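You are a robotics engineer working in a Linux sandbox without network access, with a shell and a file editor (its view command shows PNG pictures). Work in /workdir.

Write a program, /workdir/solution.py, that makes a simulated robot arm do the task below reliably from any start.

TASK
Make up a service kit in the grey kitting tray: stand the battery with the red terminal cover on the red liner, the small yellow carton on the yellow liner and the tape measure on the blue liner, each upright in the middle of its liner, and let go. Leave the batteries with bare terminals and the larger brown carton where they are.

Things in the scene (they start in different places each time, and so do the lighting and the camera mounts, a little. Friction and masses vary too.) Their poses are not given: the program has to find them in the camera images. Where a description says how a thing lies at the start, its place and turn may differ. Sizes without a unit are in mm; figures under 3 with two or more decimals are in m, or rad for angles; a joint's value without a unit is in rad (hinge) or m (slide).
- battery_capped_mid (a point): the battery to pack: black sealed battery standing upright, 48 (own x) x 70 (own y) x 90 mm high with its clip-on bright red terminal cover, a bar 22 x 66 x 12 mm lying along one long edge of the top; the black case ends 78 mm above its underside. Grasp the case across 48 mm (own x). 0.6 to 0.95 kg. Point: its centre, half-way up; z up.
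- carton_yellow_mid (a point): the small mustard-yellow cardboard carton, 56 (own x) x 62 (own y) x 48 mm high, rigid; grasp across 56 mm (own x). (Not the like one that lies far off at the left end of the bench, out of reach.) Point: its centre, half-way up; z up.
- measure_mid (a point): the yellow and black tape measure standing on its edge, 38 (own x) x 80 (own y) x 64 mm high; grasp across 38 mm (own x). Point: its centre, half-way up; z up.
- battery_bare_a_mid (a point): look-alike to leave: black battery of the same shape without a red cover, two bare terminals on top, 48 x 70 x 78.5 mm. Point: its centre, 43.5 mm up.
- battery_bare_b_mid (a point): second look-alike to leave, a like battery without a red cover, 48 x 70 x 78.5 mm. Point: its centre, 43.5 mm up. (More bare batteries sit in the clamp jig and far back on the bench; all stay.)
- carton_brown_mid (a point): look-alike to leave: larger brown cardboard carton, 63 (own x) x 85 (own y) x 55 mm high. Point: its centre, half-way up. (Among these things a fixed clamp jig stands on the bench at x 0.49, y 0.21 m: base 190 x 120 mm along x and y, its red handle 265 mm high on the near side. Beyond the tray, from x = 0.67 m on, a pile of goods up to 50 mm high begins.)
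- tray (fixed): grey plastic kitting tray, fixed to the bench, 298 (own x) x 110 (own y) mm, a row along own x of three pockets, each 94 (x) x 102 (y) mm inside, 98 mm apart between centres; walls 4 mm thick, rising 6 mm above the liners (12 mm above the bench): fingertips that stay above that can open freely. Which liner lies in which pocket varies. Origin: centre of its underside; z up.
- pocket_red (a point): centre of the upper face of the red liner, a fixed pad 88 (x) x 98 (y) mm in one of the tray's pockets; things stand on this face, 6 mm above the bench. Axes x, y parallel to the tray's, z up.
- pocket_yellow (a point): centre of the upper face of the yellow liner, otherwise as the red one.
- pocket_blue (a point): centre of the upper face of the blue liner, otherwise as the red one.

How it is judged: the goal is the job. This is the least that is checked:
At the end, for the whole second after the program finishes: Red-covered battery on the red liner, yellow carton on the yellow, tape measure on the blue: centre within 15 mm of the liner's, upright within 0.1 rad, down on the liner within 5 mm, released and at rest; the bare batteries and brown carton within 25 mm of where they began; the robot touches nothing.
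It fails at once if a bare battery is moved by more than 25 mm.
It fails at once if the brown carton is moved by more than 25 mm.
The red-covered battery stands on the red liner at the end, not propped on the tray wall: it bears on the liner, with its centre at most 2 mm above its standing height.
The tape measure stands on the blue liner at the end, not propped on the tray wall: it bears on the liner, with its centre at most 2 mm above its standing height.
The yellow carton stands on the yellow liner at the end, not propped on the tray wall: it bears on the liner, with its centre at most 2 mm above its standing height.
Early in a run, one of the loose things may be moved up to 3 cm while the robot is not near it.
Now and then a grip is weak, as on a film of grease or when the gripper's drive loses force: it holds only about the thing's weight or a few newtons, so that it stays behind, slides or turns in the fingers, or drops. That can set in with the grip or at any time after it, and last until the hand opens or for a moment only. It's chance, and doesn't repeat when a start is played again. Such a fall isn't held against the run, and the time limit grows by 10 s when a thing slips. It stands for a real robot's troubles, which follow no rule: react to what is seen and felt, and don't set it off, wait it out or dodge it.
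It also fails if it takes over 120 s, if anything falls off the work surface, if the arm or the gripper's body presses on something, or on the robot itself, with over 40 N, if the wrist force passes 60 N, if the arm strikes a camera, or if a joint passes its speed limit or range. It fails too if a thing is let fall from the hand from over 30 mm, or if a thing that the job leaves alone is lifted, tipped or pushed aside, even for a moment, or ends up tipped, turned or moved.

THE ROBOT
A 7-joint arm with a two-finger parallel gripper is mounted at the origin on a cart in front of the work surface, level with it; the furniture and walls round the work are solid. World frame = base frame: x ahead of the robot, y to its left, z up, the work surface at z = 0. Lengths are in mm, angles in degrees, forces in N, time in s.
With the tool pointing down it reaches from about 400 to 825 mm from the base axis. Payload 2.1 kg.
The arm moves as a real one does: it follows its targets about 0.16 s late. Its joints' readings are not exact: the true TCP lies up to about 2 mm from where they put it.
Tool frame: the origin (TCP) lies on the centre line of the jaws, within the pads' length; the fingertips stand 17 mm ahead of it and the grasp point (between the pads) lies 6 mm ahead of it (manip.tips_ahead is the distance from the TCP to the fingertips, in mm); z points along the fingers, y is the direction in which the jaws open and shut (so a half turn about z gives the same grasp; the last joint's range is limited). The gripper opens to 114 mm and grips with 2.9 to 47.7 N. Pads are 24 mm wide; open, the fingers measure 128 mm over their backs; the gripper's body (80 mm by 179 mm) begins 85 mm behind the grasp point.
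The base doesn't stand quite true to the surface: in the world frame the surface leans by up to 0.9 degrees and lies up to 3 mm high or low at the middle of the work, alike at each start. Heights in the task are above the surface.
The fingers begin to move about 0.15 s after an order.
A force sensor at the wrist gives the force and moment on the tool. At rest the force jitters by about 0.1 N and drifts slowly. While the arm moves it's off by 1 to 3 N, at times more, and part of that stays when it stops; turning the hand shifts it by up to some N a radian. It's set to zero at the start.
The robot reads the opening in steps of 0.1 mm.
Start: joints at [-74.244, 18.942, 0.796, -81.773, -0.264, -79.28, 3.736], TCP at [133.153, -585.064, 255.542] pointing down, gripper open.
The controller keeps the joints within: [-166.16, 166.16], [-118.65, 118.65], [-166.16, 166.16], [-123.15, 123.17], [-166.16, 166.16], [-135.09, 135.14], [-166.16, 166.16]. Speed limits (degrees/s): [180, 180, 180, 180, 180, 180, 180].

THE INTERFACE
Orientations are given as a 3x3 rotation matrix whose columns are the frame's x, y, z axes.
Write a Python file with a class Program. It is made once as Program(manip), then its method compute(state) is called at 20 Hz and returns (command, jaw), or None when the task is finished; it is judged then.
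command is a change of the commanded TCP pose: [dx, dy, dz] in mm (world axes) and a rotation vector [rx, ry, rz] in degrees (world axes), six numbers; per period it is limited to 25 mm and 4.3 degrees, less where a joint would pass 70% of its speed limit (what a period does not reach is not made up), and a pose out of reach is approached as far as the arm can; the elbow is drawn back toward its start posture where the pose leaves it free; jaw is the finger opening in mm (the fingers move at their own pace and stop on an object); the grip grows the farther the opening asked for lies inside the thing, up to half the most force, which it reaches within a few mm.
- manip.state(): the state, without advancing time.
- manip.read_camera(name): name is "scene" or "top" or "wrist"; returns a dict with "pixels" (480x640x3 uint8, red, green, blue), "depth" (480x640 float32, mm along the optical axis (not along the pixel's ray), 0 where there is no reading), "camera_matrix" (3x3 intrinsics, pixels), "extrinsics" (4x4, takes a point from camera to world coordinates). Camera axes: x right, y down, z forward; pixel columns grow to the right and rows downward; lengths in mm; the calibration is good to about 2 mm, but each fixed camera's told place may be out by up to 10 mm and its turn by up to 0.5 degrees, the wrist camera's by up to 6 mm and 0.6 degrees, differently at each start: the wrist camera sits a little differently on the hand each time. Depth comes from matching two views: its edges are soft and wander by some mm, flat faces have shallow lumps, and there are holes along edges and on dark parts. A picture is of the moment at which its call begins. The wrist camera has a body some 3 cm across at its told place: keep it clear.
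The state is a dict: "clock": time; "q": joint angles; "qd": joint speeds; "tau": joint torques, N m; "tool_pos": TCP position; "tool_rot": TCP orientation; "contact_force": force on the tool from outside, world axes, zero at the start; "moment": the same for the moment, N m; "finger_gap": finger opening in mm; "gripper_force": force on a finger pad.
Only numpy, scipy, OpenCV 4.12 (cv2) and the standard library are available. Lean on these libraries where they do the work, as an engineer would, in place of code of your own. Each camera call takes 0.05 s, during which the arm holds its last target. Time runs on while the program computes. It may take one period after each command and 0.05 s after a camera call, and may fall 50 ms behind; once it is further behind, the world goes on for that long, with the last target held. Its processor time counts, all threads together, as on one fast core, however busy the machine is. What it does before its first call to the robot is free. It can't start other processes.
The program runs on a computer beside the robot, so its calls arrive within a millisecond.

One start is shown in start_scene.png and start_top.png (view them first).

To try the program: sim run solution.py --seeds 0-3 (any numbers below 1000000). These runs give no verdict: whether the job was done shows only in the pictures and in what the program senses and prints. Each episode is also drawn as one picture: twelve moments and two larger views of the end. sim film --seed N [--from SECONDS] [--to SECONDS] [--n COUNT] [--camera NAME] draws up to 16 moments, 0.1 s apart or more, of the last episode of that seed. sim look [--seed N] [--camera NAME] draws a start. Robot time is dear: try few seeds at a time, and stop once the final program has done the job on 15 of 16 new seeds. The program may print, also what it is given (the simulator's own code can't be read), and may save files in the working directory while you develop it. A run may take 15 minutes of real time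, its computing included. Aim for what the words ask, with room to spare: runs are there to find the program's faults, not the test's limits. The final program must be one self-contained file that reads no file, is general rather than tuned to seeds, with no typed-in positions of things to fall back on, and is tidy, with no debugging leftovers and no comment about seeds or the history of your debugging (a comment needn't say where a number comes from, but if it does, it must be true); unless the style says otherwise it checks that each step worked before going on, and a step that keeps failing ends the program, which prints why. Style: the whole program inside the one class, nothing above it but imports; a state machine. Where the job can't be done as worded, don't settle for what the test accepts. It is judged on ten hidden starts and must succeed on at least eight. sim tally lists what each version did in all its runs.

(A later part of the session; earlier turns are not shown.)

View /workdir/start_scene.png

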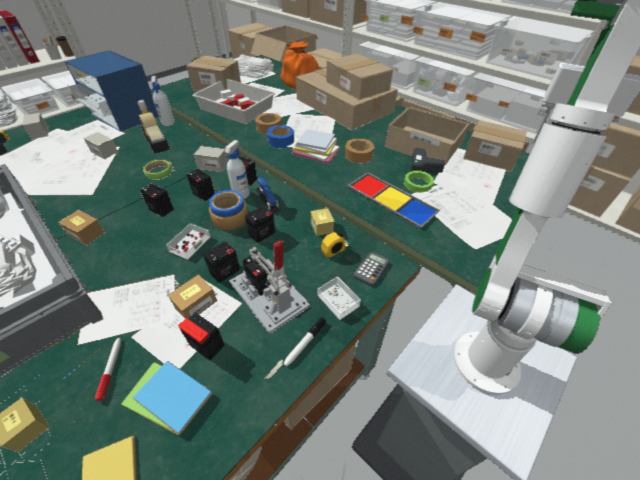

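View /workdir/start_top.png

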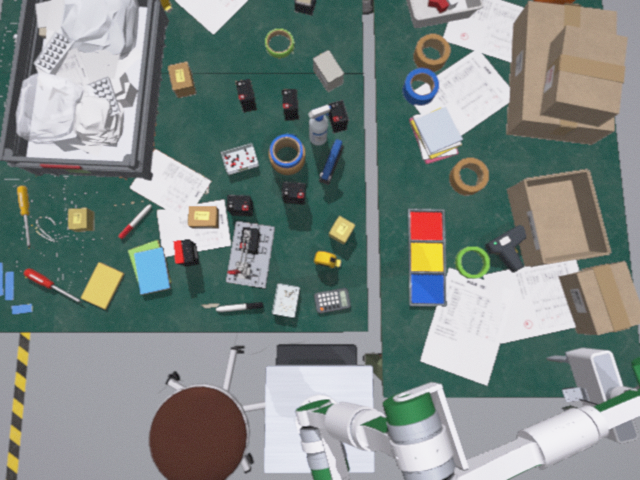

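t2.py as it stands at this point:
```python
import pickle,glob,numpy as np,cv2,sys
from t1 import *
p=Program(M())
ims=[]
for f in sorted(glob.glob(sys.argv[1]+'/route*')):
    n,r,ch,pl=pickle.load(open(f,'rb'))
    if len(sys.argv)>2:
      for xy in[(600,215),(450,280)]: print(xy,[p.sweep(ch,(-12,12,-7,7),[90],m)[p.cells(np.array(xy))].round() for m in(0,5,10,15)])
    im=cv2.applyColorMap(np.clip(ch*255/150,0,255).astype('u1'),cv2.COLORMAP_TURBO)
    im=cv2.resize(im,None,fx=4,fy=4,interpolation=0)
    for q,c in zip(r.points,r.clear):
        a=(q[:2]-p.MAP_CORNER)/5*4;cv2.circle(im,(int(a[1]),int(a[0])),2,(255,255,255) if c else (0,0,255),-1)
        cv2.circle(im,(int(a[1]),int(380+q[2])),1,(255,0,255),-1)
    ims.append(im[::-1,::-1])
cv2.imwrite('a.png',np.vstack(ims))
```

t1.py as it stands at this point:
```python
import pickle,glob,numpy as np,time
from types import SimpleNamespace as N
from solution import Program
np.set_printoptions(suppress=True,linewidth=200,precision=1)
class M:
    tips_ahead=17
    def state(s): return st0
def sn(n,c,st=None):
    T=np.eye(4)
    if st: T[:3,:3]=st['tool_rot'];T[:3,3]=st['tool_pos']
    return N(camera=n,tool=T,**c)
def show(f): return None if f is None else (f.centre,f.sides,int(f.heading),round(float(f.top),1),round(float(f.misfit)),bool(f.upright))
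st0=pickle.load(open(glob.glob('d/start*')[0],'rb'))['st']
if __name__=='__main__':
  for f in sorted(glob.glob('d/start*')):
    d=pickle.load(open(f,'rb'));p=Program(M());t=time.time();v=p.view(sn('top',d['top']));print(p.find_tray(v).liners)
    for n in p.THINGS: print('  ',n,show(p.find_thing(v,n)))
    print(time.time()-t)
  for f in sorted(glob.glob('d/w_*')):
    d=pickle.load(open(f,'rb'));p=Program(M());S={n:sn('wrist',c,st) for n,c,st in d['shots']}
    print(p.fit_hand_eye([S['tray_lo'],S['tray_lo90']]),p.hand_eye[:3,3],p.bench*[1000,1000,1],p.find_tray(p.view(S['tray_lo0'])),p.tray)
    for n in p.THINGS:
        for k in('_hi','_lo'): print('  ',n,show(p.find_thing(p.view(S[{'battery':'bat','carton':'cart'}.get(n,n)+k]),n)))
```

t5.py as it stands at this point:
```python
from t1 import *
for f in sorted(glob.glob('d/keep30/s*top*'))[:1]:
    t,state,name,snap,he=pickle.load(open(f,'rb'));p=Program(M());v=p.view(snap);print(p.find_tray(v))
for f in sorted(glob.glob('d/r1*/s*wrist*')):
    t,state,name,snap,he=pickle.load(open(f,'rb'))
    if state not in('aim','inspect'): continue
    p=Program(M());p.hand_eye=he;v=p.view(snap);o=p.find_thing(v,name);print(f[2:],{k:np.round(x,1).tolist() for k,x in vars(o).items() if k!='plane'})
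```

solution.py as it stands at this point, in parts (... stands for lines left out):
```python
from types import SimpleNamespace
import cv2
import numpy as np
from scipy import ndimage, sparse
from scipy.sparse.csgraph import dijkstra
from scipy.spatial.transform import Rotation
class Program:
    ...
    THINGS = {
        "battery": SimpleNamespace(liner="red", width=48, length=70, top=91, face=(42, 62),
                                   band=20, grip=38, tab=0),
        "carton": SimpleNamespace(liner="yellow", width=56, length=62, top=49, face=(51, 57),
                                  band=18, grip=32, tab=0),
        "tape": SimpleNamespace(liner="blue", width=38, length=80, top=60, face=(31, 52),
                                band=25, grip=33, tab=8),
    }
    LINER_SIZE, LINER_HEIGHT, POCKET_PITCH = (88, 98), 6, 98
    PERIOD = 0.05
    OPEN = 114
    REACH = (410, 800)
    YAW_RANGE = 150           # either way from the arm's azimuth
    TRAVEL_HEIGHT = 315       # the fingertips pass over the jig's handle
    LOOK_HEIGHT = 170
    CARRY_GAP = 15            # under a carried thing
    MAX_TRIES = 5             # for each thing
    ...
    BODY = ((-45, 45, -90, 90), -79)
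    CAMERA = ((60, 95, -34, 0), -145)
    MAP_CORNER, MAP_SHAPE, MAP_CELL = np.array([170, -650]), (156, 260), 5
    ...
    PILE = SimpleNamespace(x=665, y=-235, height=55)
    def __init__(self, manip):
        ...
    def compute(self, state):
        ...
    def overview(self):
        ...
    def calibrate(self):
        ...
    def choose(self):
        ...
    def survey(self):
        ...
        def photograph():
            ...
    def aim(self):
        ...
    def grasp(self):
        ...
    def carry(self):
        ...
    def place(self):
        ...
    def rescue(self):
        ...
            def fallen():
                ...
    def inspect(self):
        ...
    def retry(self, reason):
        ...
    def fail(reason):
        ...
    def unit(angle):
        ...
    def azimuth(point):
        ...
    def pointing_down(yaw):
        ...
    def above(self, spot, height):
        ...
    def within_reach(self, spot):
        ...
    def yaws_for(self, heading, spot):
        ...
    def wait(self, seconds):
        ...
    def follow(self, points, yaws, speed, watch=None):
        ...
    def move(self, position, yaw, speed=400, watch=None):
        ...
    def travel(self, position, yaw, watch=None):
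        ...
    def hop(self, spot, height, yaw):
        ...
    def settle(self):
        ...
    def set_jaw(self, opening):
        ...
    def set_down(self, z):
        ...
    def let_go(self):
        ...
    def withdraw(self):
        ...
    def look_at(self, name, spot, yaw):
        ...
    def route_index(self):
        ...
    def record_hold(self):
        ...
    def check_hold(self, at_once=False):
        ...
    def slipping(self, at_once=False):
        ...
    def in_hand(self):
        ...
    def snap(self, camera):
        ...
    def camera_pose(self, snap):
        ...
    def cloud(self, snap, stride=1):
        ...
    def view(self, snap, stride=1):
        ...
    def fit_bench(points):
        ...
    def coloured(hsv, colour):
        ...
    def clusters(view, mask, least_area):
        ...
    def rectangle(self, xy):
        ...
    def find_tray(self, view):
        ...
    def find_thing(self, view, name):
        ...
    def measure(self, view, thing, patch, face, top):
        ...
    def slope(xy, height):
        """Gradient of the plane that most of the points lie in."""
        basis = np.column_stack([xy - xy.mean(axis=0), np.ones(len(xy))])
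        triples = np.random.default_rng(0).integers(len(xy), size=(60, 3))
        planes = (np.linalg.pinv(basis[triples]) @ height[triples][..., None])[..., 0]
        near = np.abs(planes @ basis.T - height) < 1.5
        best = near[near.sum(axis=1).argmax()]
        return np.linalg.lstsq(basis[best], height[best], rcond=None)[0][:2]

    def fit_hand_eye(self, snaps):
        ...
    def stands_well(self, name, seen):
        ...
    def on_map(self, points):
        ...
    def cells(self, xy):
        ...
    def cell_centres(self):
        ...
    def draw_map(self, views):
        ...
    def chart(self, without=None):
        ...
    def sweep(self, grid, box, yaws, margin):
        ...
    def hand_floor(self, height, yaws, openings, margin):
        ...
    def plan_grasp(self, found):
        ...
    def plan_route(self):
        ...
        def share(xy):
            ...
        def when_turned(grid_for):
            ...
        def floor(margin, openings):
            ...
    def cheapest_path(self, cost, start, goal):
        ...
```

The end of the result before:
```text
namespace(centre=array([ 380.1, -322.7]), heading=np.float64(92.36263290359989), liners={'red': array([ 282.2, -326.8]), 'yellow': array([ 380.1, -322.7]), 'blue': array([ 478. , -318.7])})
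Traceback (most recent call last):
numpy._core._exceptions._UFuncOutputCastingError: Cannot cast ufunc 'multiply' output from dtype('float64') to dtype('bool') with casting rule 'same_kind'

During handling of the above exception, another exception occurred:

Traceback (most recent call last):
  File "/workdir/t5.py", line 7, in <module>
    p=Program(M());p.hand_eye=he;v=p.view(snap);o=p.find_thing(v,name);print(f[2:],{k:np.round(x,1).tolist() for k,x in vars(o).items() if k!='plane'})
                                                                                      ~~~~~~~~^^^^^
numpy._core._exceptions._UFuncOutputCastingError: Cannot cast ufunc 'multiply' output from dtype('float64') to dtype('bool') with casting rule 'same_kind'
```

```bash
cd /workdir; sed -i 's/np.round(x,1)/np.round(x*1.,1)/' t5.py; python3 t5.py
```

```text
namespace(centre=array([ 380.1, -322.7]), heading=np.float64(92.36263290359989), liners={'red': array([ 282.2, -326.8]), 'yellow': array([ 380.1, -322.7]), 'blue': array([ 478. , -318.7])})
r147429847/s008.4_wrist_aim_carton.pkl {'centre': [639.4, 29.0], 'heading': 31.0, 'width': 56.0, 'length': 62.0, 'top': 49.0, 'base': 0.0, 'standing': 1.0, 'sides': [50.8, 56.3], 'misfit': 0.9}
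r147429847/s022.3_wrist_aim_carton.pkl {'centre': [593.7, -178.3], 'heading': 103.0, 'width': 62.0, 'length': 70.5, 'top': 54.6, 'base': -12.1, 'standing': 1.0, 'sides': [49.8, 55.4], 'misfit': 14.1}
r147429847/s030.9_wrist_aim_carton.pkl {'centre': [588.7, -174.7], 'heading': 179.0, 'width': 56.0, 'length': 62.0, 'top': 49.6, 'base': 0.0, 'standing': 1.0, 'sides': [42.5, 55.6], 'misfit': 11.2}
r147429847/s039.6_wrist_aim_carton.pkl {'centre': [588.9, -174.6], 'heading': 0.0, 'width': 56.0, 'length': 62.0, 'top': 49.6, 'base': 0.0, 'standing': 1.0, 'sides': [42.6, 55.2], 'misfit': 11.4}
r147429847/s048.4_wrist_aim_carton.pkl {'centre': [589.1, -175.4], 'heading': 268.0, 'width': 62.0, 'length': 74.4, 'top': 52.2, 'base': -21.6, 'standing': 1.0, 'sides': [42.4, 54.7], 'misfit': 17.4}
r147430195/s008.6_wrist_aim_battery.pkl {'centre': [498.4, -64.0], 'heading': 179.0, 'width': 48.0, 'length': 70.0, 'top': 91.7, 'base': 0.0, 'standing': 1.0, 'sides': [40.5, 61.9], 'misfit': 3.0}
r147430195/s018.1_wrist_inspect_battery.pkl {'centre': [586.0, -298.4], 'heading': 89.0, 'width': 48.0, 'length': 70.0, 'top': 97.3, 'base': 6.3, 'standing': 1.0, 'sides': [40.5, 61.5], 'misfit': 14.6}
r147430195/s022.3_wrist_aim_carton.pkl {'centre': [485.5, 70.2], 'heading': 19.0, 'width': 56.0, 'length': 62.0, 'top': 49.1, 'base': 0.0, 'standing': 1.0, 'sides': [50.2, 56.2], 'misfit': 1.9}
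r147430195/s031.9_wrist_inspect_carton.pkl {'centre': [488.5, -291.5], 'heading': 88.0, 'width': 56.0, 'length': 62.0, 'top': 54.8, 'base': 5.8, 'standing': 1.0, 'sides': [49.7, 56.5], 'misfit': 13.4}
r147430195/s036.6_wrist_aim_tape.pkl {'centre': [558.2, 403.9], 'heading': 282.0, 'width': 38.0, 'length': 80.0, 'top': 60.5, 'base': 0.0, 'standing': 1.0, 'sides': [31.2, 52.0], 'misfit': 1.3}
r147430195/s052.1_wrist_aim_tape.pkl {'centre': [593.7, 65.2], 'heading': 259.0, 'width': 38.0, 'length': 80.0, 'top': 60.5, 'base': 0.0, 'standing': 1.0, 'sides': [31.3, 52.1], 'misfit': 1.4}
r147430195/s064.4_wrist_inspect_tape.pkl {'centre': [389.9, -282.9], 'heading': 267.0, 'width': 38.0, 'length': 80.0, 'top': 66.1, 'base': 6.1, 'standing': 1.0, 'sides': [30.7, 51.3], 'misfit': 13.3}
r147430195/s065.9_wrist_inspect_tape.pkl {'centre': [395.5, -281.6], 'heading': 270.0, 'width': 38.0, 'length': 80.0, 'top': 65.7, 'base': 5.7, 'standing': 1.0, 'sides': [29.4, 53.0], 'misfit': 14.2}
r147430195/s066.9_wrist_inspect_tape.pkl {'centre': [392.9, -282.3], 'heading': 268.0, 'width': 38.0, 'length': 80.0, 'top': 66.0, 'base': 6.0, 'standing': 1.0, 'sides': [31.6, 52.1], 'misfit': 12.7}
```

```bash
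cd /workdir; python3 - <<'E'
s=open('solution.py').read()
def rep(a,b,n=1):
    global s
    assert s.count(a)==n,(s.count(a),a)
    s=s.replace(a,b)
rep('''        near = np.abs(planes @ basis.T - height) < 1.5
        best = near[near.sum(axis=1).argmax()]
''','''        near = np.abs(planes @ basis.T - height) < 1.5
        best = near[(near.sum(axis=1) * (np.hypot(*planes.T[:2]) < 0.9)).argmax()]
''')
rep('Gradient of the plane that most of the points lie in.','Gradient of the plane, steep ones apart, that most of the points lie in.')
rep('size=(60, 3)','size=(150, 3)')
open('solution.py','w').write(s)
E
python3 t5.py | grep 847; rm -r d/r1*; sed 's/rng.integers(5,len(s.route.points)-1)/int(np.abs(s.route.points[:,1]+rng.uniform(150,175)).argmin())/; s/\[.15,.6,.6\]/[.4]/' inj.txt > inj2.txt; cat solution.py wrap.txt inj2.txt > dev2.py; sim run dev2.py --seeds 30,32,33 | cut -c1-900
```

```text
r147429847/s008.4_wrist_aim_carton.pkl {'centre': [639.4, 29.0], 'heading': 31.0, 'width': 56.0, 'length': 62.0, 'top': 49.0, 'base': 0.0, 'standing': 1.0, 'sides': [50.8, 56.3], 'misfit': 0.9}
r147429847/s022.3_wrist_aim_carton.pkl {'centre': [593.7, -178.3], 'heading': 103.0, 'width': 62.0, 'length': 70.5, 'top': 54.6, 'base': -12.1, 'standing': 1.0, 'sides': [49.8, 55.4], 'misfit': 14.1}
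r147429847/s030.9_wrist_aim_carton.pkl {'centre': [588.7, -174.7], 'heading': 179.0, 'width': 56.0, 'length': 62.0, 'top': 49.6, 'base': 0.0, 'standing': 1.0, 'sides': [42.5, 55.6], 'misfit': 11.2}
r147429847/s039.6_wrist_aim_carton.pkl {'centre': [588.9, -175.3], 'heading': 90.0, 'width': 62.0, 'length': 74.4, 'top': 52.2, 'base': -21.7, 'standing': 1.0, 'sides': [42.6, 55.2], 'misfit': 16.5}
r147429847/s048.4_wrist_aim_carton.pkl {'centre': [589.1, -175.4], 'heading': 268.0, 'width': 62.0, 'length': 74.4, 'top': 52.2, 'base': -21.6, 'standing': 1.0, 'sides': [42.4, 54.7], 'misfit': 17.4}
seed 30: ran (82.13 s, 1.98 s of it while the program computed)
  peaks (forces smoothed over 0.04 s; joint_speed as a share of its limit): {'wrist_N': 13.34, 'joint_speed': 0.47}
  printed:
    d/r149576196
       plan yaw 43->92 open 76 h 38 [454. -49.] [41.7 60.6] top 91.1 maxz 66
       INJECT battery 14.0 [ 422. -157.   55.] 0.4
       SLIP t=14.2 [ 406. -174.   55.] shift 0.9 sag 0.0 gap 48.5/48.1 force 0.0/23.7
    battery: the grip is failing, putting it down
       down dz 16.2 peak 12.9 gap 48.1 shift 30.1
       plan yaw 90->92 open 76 h 38 [ 412. -169.] [40.5 61.2] top 91.0 maxz 66
       down dz -0.8 peak 10.9 gap 48.1 shift 0.9
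    battery: packed, 0.8 mm from the middle of its liner, top -0.2 mm from its standing height
       plan yaw 7->92 open 84 h 32 [ 624. -105.] [50.  55.6] top 48.8 maxz 61
       INJECT carton 38.3 [ 502. -155.   50.] 0.4
       SLIP t=38.6 [ 498. -191.   52.] shift 1.0 sag 0.0 gap 56.1/55.6 force 0.0/23.8
    carton: the grip is failing, putting it down
       down dz 16.8 peak 8.9 gap 55.6 shift 78.1
       plan yaw 91->92 open 84 h 32 [ 499. -178.] [48.5 55.8] top 48.8 maxz 61
       down dz -1.6 peak 6.3 gap 55.6 shift 1.0
    carton: packed, 0.9 mm from the middle of its liner, top -0.6 mm from its standing height
       plan yaw 72->92 open 66 h 33 [636. 128.] [30.7 51.8] top 60.1 maxz 103
       INJECT tape 63.2 [ 598. -173.   52.] 0.4
       SLIP t=63.4 [ 597. -197.   52.] shift 1.0 sag 0.0 gap 38.6/38.2 force 0.1/23.7
    tape: the grip is failing, putting it down
       down dz 13.7 peak 7.3 gap 38.2 shift 88.3
       plan yaw 90->92 open 66 h 33 [ 598. -189.] [29.7 51.6] top 60.0 maxz 63
       down dz -2.5 peak 7.2 gap 38.2 shift 1.0
    tape: packed, 1.8 mm from the middle of its liner, top -0.3 mm from its standing height
    battery: packed, 0.7 mm from the middle of its liner, top -0.4 mm from its standing height
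    carton: packed, 0.4 mm from the middle of its liner, top -0.5 mm from its standing height
    calibrate@0.0 choose@4.6 survey@4.8 aim@6.5 grasp@8.0 carry@12.5 rescue@14.2 survey@15.8 aim@17.6 grasp@18.8 carry@22.1 place@24.0 inspect@26.6 choose@28.6 survey@28.7 aim@31.0 grasp@32.9 carry@35.9 rescue@38.6 survey@40.0 aim@41.9 grasp@43.1 carry@46.5 place@48.4 inspect@51.0 choose@53.1 survey@53.2 aim@55.8 grasp@57.1 carry@60.2 rescue@63.4 survey@64.8 aim@66.6 grasp@67.9 carry@71.8 place@73.6 inspect@76.3 choose@80.7 done@80.8
    [ 3.1 -0.9  0. ] [  9.9 -13.9  -7.4]
seed 32: ran (109.26 s, 2.31 s of it while the program computed)
  peaks (forces smoothed over 0.04 s; joint_speed as a share of its limit): {'wrist_N': 9.23, 'joint_speed': 0.45}
  printed:
    d/r149576321
       plan yaw 29->85 open 84 h 32 [640.  29.] [50.  55.6] top 49.0 maxz 107
       SLIP t=14.1 [691. -91.  98.] shift 1.0 sag 0.0 gap 55.6/55.7 force 7.1/23.7
    carton: the grip is failing, putting it down
       down dz -1.4 peak 7.5 gap 55.7 shift 4.8
       plan yaw 84->85 open 84 h 33 [691. -91.] [49.7 56.2] top 49.0 maxz 108
       SLIP t=23.9 [691. -91.  37.] shift 0.0 sag 0.0 gap 55.7/55.4 force 2.1/24.0
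    carton: the grip is failing, putting it down
       down dz -8.0 peak 0.5 gap 55.4 shift 1.0
       plan yaw 84->85 open 84 h 32 [692. -91.] [50.1 56. ] top 49.0 maxz 107
       INJECT carton 34.9 [ 589. -253.   66.] 0.4
       SLIP t=35.2 [ 578. -284.   66.] shift 1.0 sag 0.0 gap 56.1/55.6 force 1.2/23.8
    carton: the grip is failing, putting it down
       down dz 23.4 peak 7.8 gap 55.6 shift 78.0
    carton: badly placed, 20.6 mm from the middle of its liner, top +4.0 mm from its standing height
       plan yaw 84->85 open 84 h 42 [ 579. -275.] [49.9 56.3] top 58.9 maxz 67
       down dz 3.0 peak 6.5 gap 55.6 shift 1.0
    carton: packed, 4.1 mm from the middle of its liner, top -0.4 mm from its standing height
       plan yaw 92->85 open 76 h 38 [662. 157.] [40.7 61.7] top 91.5 maxz 100
       INJECT battery 62.8 [ 653. -175.   64.] 0.4
       SLIP t=63.1 [ 608. -187.   70.] shift 1.0 sag 0.0 gap 48.8/48.1 force 3.0/23.6
    battery: the grip is failing, putting it down
       down dz 24.7 peak 7.3 gap 48.1 shift 122.6
       plan yaw 86->85 open 76 h 38 [ 611. -181.] [40.9 62.1] top 91.3 maxz 71
       down dz -1.0 peak 7.5 gap 47.9 shift 1.0
    battery: packed, 0.9 mm from the middle of its liner, top +0.0 mm from its standing height
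       plan yaw 65->85 open 66 h 33 [570. 389.] [30.8 52.1] top 60.4 maxz 131
       INJECT tape 91.9 [ 393. -176.   64.] 0.4
       SLIP t=92.1 [ 392. -200.   64.] shift 1.0 sag 0.0 gap 38.9/38.5 force 0.0/23.8
    tape: the grip is failing, putting it down
       down dz 24.3 peak 9.1 gap 38.5 shift 91.9
       plan yaw 83->85 open 66 h 33 [ 391. -178.] [30.1 51.6] top 60.2 maxz 66
       down dz -1.1 peak 11.0 gap 38.8 shift 1.0
    tape: packed, 1.2 mm from the middle of its liner, top -0.0 mm from its standing height
    battery: packed, 1.2 mm from the middle of its liner, top +0.1 mm from its standing height
    carton: packed, 4.1 mm from the middle of its liner, top -0.4 mm from its standing height
    calibrate@0.0 choose@4.9 survey@5.1 aim@7.0 grasp@8.4 carry@12.2 rescue@14.1 survey@17.2 aim@19.2 grasp@20.4 carry@23.8 rescue@23.9 survey@25.4 aim@27.4 grasp@28.7 carry@32.9 rescue@35.2 inspect@36.7 choose@38.6 survey@38.7 aim@40.1 grasp@41.4 carry@45.2 place@46.0 inspect@49.6 choose@51.6 survey@51.7 aim@54.4 grasp@55.8 carry@60.0 rescue@63.1 survey@64.5 aim@66.3 grasp@67.5 carry@71.7 place@73.7 inspect@76.3 choose@78.3 survey@78.4 aim@81.8 grasp@83.2 carry@86.3 rescue@92.1 survey@93.4 aim@95.2 grasp@96.4 carry@99.7 place@101.1 inspect@103.7 choose@107.9 done@108.0
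    [-0.5 -0.5  0. ] [  9.8 -13.9  -3.8]
seed 33: ran (73.3 s, 1.6 s of it while the program computed)
  peaks (forces smoothed over 0.04 s; joint_speed as a share of its limit): {'wrist_N': 13.06, 'joint_speed': 0.45}
  printed:
    d/r149577017
       plan yaw 124->84 open 76 h 38 [539. -24.] [40.8 62.8] top 92.0 maxz 66
       INJECT battery 14.3 [ 528. -160.   56.] 0.4
       SLIP t=14.6 [ 528. -193.   65.] shift 1.0 sag 0.0 gap 48.6/48.1 force 1.4/23.7
    battery: the grip is failing, putting it down
       down dz 25.6 peak 10.2 gap 48.1 shift 121.4
       plan yaw 83->84 open 76 h 38 [ 530. -177.] [41.4 61.6] top 91.8 maxz 66
       down dz -0.6 peak 8.9 gap 48.1 shift 1.0
    battery: packed, 0.4 mm from the middle of its liner, top +0.6 mm from its standing height
       plan yaw -14->-96 open 84 h 32 [633.   3.] [50.2 57.3] top 49.3 maxz 59
       INJECT carton 40.0 [ 443. -163.   58.] 0.4
       SLIP t=40.2 [ 443. -187.   58.] shift 1.0 sag 0.0 gap 55.8/55.4 force 0.0/23.8
    carton: the grip is failing, putting it down
       down dz 24.4 peak 9.9 gap 55.4 shift 33.6
       plan yaw -97->-96 open 84 h 32 [ 444. -174.] [49.3 57.5] top 49.2 maxz 60
       down dz -1.3 peak 8.1 gap 55.6 shift 1.0
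    carton: packed, 0.6 mm from the middle of its liner, top -0.0 mm from its standing height
       plan yaw -71->-96 open 66 h 33 [650. 243.] [30.4 53.7] top 60.7 maxz 95
       INJECT tape 66.6 [ 372. -176.   80.] 0.4
       SLIP t=66.9 [ 363. -197.   58.] shift 1.0 sag 0.0 gap 38.9/38.4 force 0.0/23.6
    tape: the grip is failing, putting it down
       down dz 24.4 peak 2.3 gap 38.4 shift 56.5
    tape: not seen standing upright where it was expected
    tape: not seen standing upright where it was expected
    tape: not seen standing upright where it was expected
    tape: not seen standing upright where it was expected
    Stopped: the tape is not packed after 5 tries.
    calibrate@0.0 choose@4.9 survey@5.1 aim@6.7 grasp@8.0 carry@12.5 rescue@14.6 survey@15.9 aim@17.7 grasp@19.0 carry@23.1 place@24.7 inspect@27.3 choose@29.3 survey@29.4 aim@31.6 grasp@33.6 carry@37.1 rescue@40.2 survey@41.5 aim@43.3 grasp@44.6 carry@48.9 place@50.4 inspect@53.0 choose@55.0 survey@55.1 aim@57.6 grasp@58.9 carry@62.8 rescue@66.9 survey@68.2 failed@71.9
    [-5.  -1.4  0. ] [  9.8 -14.   -9.7]
seed 30 drawn, picture: /workdir/pics/film_29_30.png
seed 32 drawn, picture: /workdir/pics/film_29_32.png
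seed 33 drawn, picture: /workdir/pics/film_29_33.png
3 run
```

View /workdir/pics/film_29_33.png

```bash
cd /workdir; awk '$1>66.3 && $1<68.3' d/r149577017/log.txt; python3 t2.py d/r149577017;  python3 -c "
import cv2;a=cv2.imread('a.png');cv2.imwrite('a.png',a[:624])"; python3 - <<'E'
from t1 import *
for f in sorted(glob.glob('d/r149577017/s0[67]*wrist*tape*'))[-4:]:
    t,state,name,snap,he=pickle.load(open(f,'rb'))
    p=Program(M());p.hand_eye=he;v=p.view(snap);o=p.find_thing(v,name);print(f[2:],o and {k:np.round(x*1.,1).tolist() for k,x in vars(o).items() if k!='plane'})
E
```

View /workdir/a.png

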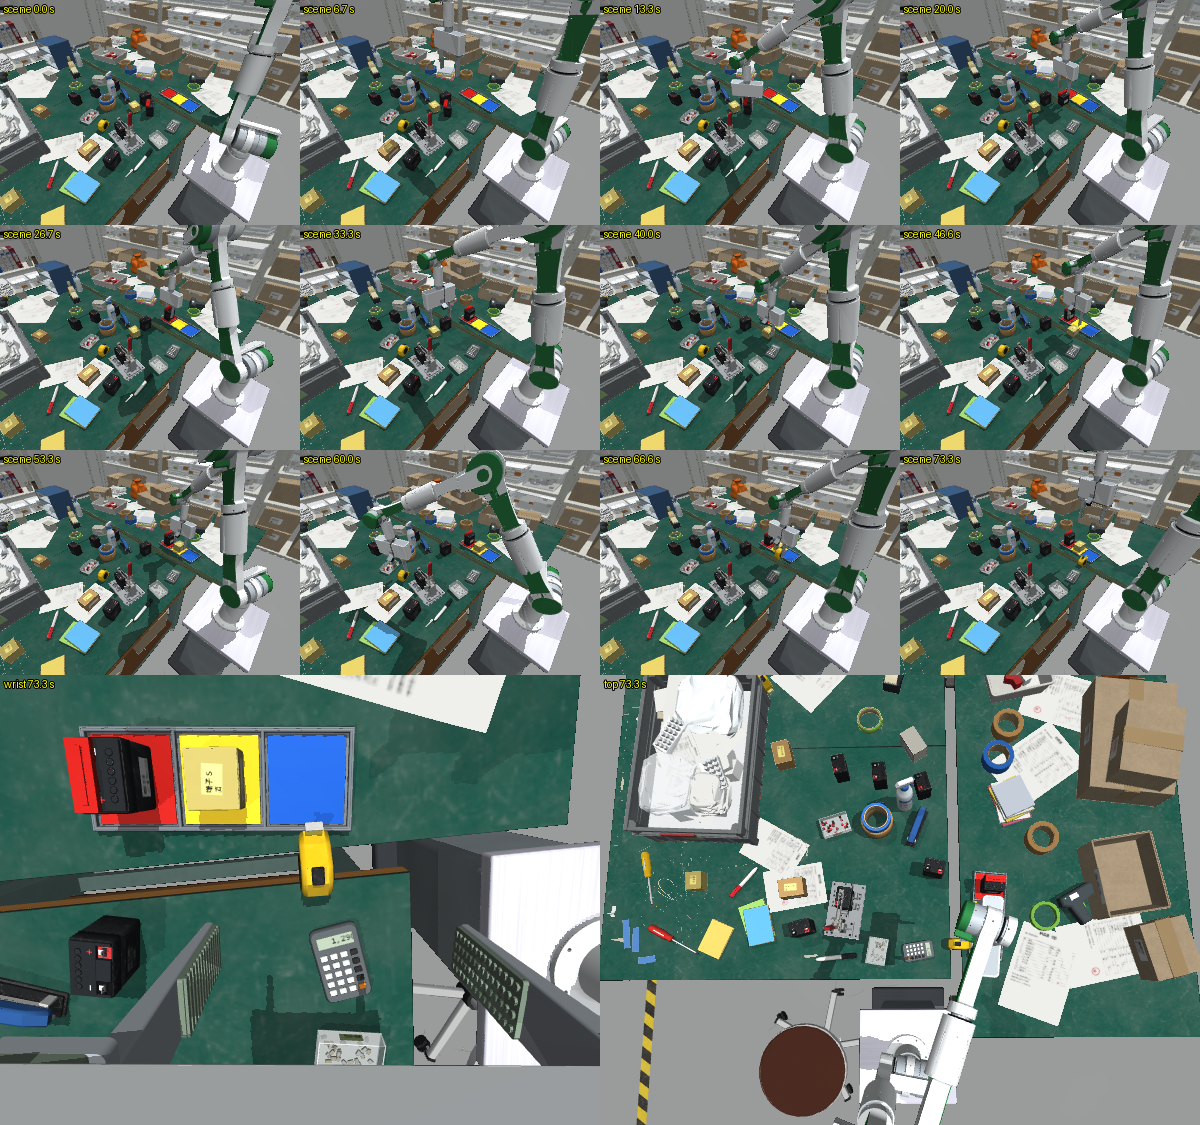

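```text
66.33 carry [ 388.1 -139.7   95. ] -96 [ 403.  -103.4   93.6] F [ 1.  -1.1 -0.8] M [-0.13  0.03  0.01] g 38.4 23.6 sh 1.0 0.0 q7 84.7 -17
66.38 carry [ 383.7 -150.9   95. ] -96 [ 397.9 -110.3   94.1] F [-2.1  0.5 -0.1] M [ 0.02  0.15 -0.  ] g 38.4 23.6 sh 1.0 0.0 q7 83.7 -21
66.48 carry [ 378.8 -161.8   94.4] -96 [ 392.2 -127.9   94.7] F [ 1.4  1.  -1.6] M [0.02 0.   0.  ] g 38.4 23.6 sh 1.0 0.0 q7 81.0 -28
66.53 carry [ 375.1 -169.7   89.2] -96 [ 389.8 -137.3   95. ] F [ 0.5 -0.7 -2.8] M [-0.08 -0.09 -0.01] g 38.4 23.6 sh 1.0 0.0 q7 79.9 -24
66.58 carry [ 372.  -176.    79.8] -96 [ 386.3 -144.1   95. ] F [ 0.9  0.4 -2.8] M [ 0.12  0.   -0.  ] g 38.4 23.6 sh 1.0 0.0 q7 78.7 -26
66.68 carry [ 369.5 -181.3   69.6] -96 [ 379.2 -159.8   93.4] F [ 0.8 -1.5 -0.8] M [-0.01  0.03 -0.  ] g 38.4 23.6 sh 1.0 0.0 q7 76.0 -26
66.73 carry [ 367.  -186.7   59.1] -96 [ 376.4 -167.9   91.3] F [-0.2 -1.4 -0. ] M [-0.08  0.03  0.  ] g 38.4 23.6 sh 1.0 0.0 q7 74.9 -23
66.78 carry [ 362.9 -197.    57.7] -96 [ 374.4 -174.4   86.3] F [-0.6 -0.6 -1.4] M [-0.07  0.04 -0.01] g 38.4 23.6 sh 1.0 0.0 q7 73.9 -22
66.88 rescue [ 362.4 -198.6   57.7] -96 [ 370.8 -181.7   71.5] F [ 1.5  0.2 -0.4] M [ 0.04 -0.    0.  ] g 38.9 0.0 sh 1.0 0.0 q7 71.6 -20
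66.93 rescue [ 361.4 -201.8   57.7] -96 [ 368.9 -185.4   66.7] F [ 0.3  0.4 -0.1] M [ 0.03 -0.01 -0.01] g 38.9 0.0 sh 1.0 0.0 q7 70.7 -14
66.98 rescue [ 361.4 -201.8   57.7] -96 [ 365.3 -188.7   63.6] F [-1.   0.9  1.2] M [0.21 0.03 0.  ] g 38.9 0.3 sh 48.5 25.0 q7 69.8 -36
67.08 rescue [ 361.4 -201.8   57.7] -96 [ 362.7 -199.5   60.3] F [-1.  -1.8 -0.5] M [-0.12  0.06  0.  ] g 38.9 0.0 sh 48.5 25.0 q7 68.2 -10
67.13 rescue [ 361.4 -201.8   57.7] -96 [ 362.2 -202.    59.6] F [ 0.5 -1.6 -0. ] M [-0.13 -0.04 -0.01] g 38.9 0.0 sh 48.5 25.0 q7 68.0 -3
67.18 rescue [ 361.4 -201.8   57.7] -96 [ 362.2 -202.    58.9] F [ 1.  -0.   0.2] M [-0.03 -0.15  0.01] g 38.9 0.2 sh 48.5 25.0 q7 68.0 -5
67.23 rescue [ 361.4 -201.8   57.7] -96 [ 362.  -202.6   58.6] F [ 1.2 -1.3  1.6] M [-0.21 -0.27 -0.02] g 36.1 1.0 sh 56.5 25.0 q7 67.9 -2
67.33 rescue [ 361.4 -201.8   57.7] -96 [ 363.  -203.3   58.7] F [ 1.7 -2.1  2.8] M [-0.37 -0.48 -0.06] g 29.3 16.3 sh 56.5 25.0 q7 67.8 -1
67.38 rescue [ 361.4 -201.8   57.6] -96 [ 363.  -203.3   58.6] F [ 1.7 -1.9  3.1] M [-0.34 -0.47 -0.07] g 28.9 22.3 sh 56.5 25.0 q7 67.7 -1
67.43 rescue [ 361.4 -201.8   58.6] -96 [ 363.  -203.3   58.6] F [ 2.2 -1.9  3.5] M [-0.4  -0.5  -0.07] g 28.9 22.4 sh 56.5 25.0 q7 67.7 -0
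67.48 rescue [ 361.4 -201.8   58.6] -96 [ 363.  -203.3   58.5] F [ 2.3 -2.4  3.9] M [-0.42 -0.55 -0.08] g 28.9 22.5 sh 56.5 25.0 q7 67.7 -0
67.53 rescue [ 361.4 -201.8   58.6] -96 [ 362.9 -203.3   58.5] F [ 2.5 -2.7  2.9] M [-0.47 -0.64 -0.08] g 28.9 22.5 sh 56.5 25.0 q7 67.7 0
67.58 rescue [ 361.4 -201.8   58.6] -96 [ 362.6 -203.3   58.6] F [ 2.4 -2.4  2.9] M [-0.47 -0.61 -0.09] g 28.8 22.4 sh 56.5 25.0 q7 67.7 -1
67.63 rescue [ 361.4 -201.8   58.6] -96 [ 361.6 -203.3   58.6] F [ 2.  -2.4  2.2] M [-0.4  -0.45 -0.07] g 28.8 22.2 sh 56.5 25.0 q7 67.6 -0
67.68 rescue [ 361.4 -201.8   58.6] -96 [ 360.9 -203.3   58.5] F [ 1.4 -1.7  1.8] M [-0.31 -0.26 -0.03] g 31.7 1.0 sh 56.5 25.0 q7 67.6 0
67.73 rescue [ 361.4 -201.8   58.6] -96 [ 360.2 -202.1   58.3] F [-0.6 -1.1  0.6] M [-0.15  0.02  0.  ] g 37.2 0.1 sh 56.5 25.0 q7 67.6 -2
67.78 rescue [ 361.4 -201.8   58.6] -96 [ 360.5 -200.3   58. ] F [-0.6 -0.9 -0.1] M [-0.08  0.07  0.  ] g 43.4 0.0 sh 56.5 25.0 q7 67.4 -16
67.83 rescue [ 361.4 -201.8   58.6] -96 [ 361.2 -199.9   58.1] F [ 0.5 -0.2 -0.4] M [-0.03 -0.04 -0.01] g 50.1 0.0 sh 56.5 25.0 q7 67.3 2
67.88 rescue [ 361.4 -201.8   58.6] -96 [ 361.1 -199.9   58. ] F [-0.   0.1 -0.4] M [0.02 0.01 0.  ] g 56.1 0.0 sh 56.5 25.0 q7 67.4 2
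67.93 rescue [ 361.4 -201.8   58.6] -96 [ 361.1 -200.6   58.1] F [ 0.5 -0.1 -0.1] M [-0.   -0.01  0.01] g 58.7 0.0 sh 56.5 25.0 q7 67.4 1
67.98 rescue [ 361.4 -201.8   58.6] -96 [ 360.8 -201.3   58.1] F [ 0.3 -0.   0.1] M [-0.    0.01  0.01] g 59.5 0.0 sh 56.5 25.0 q7 67.5 1
68.03 rescue [ 361.4 -201.8   58.6] -96 [ 360.8 -201.6   58.1] F [-0.2 -0.1  0.1] M [-0.    0.02  0.  ] g 59.8 0.0 sh 56.5 25.0 q7 67.5 1
68.08 rescue [ 361.4 -201.8   58.6] -96 [ 361.1 -201.3   58.1] F [ 0.5  0.2 -0.3] M [0.02 0.   0.  ] g 59.9 0.0 sh 56.5 25.0 q7 67.5 0
68.13 rescue [ 361.4 -201.8   58.6] -96 [ 361.1 -201.4   58.1] F [ 0.4 -0.2 -0.3] M [ 0.   -0.02 -0.  ] g 59.9 0.0 sh 56.5 25.0 q7 67.6 0
68.18 survey [ 361.4 -201.8   59.8] -96 [ 361.  -201.7   58.1] F [ 0.  -0.2 -0.2] M [0.   0.01 0.  ] g 59.9 0.0 sh 56.5 25.0 q7 67.6 0
68.23 survey [ 361.4 -201.8   62.3] -96 [ 360.9 -201.9   58.1] F [-0.  -0.1  0.1] M [-0.01  0.01  0.01] g 60.1 0.0 sh 56.5 25.0 q7 67.6 0
68.28 survey [ 361.4 -201.8   66.1] -96 [ 361.  -201.8   58.1] F [ 0.3 -0.1 -0.3] M [ 0.02 -0.   -0.  ] g 60.1 0.0 sh 56.5 25.0 q7 67.6 1
r149577017/s071.0_wrist_survey_tape.pkl {'centre': [369.2, -183.6], 'heading': 89.0, 'width': 38.0, 'length': 80.0, 'top': 53.7, 'base': 0.0, 'standing': 0.0, 'sides': [29.3, 74.3], 'misfit': 36.5}
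r149577017/s071.3_wrist_survey_tape.pkl {'centre': [369.0, -183.4], 'heading': 88.0, 'width': 38.0, 'length': 80.0, 'top': 53.8, 'base': 0.0, 'standing': 0.0, 'sides': [28.7, 75.7], 'misfit': 38.4}
r149577017/s071.5_wrist_survey_tape.pkl {'centre': [369.0, -182.6], 'heading': 89.0, 'width': 38.0, 'length': 80.0, 'top': 53.8, 'base': 0.0, 'standing': 0.0, 'sides': [28.7, 74.5], 'misfit': 37.2}
r149577017/s071.9_wrist_survey_tape.pkl {'centre': [369.2, -183.1], 'heading': 87.0, 'width': 38.0, 'length': 80.0, 'top': 53.7, 'base': 0.0, 'standing': 0.0, 'sides': [28.4, 74.4], 'misfit': 37.5}
```

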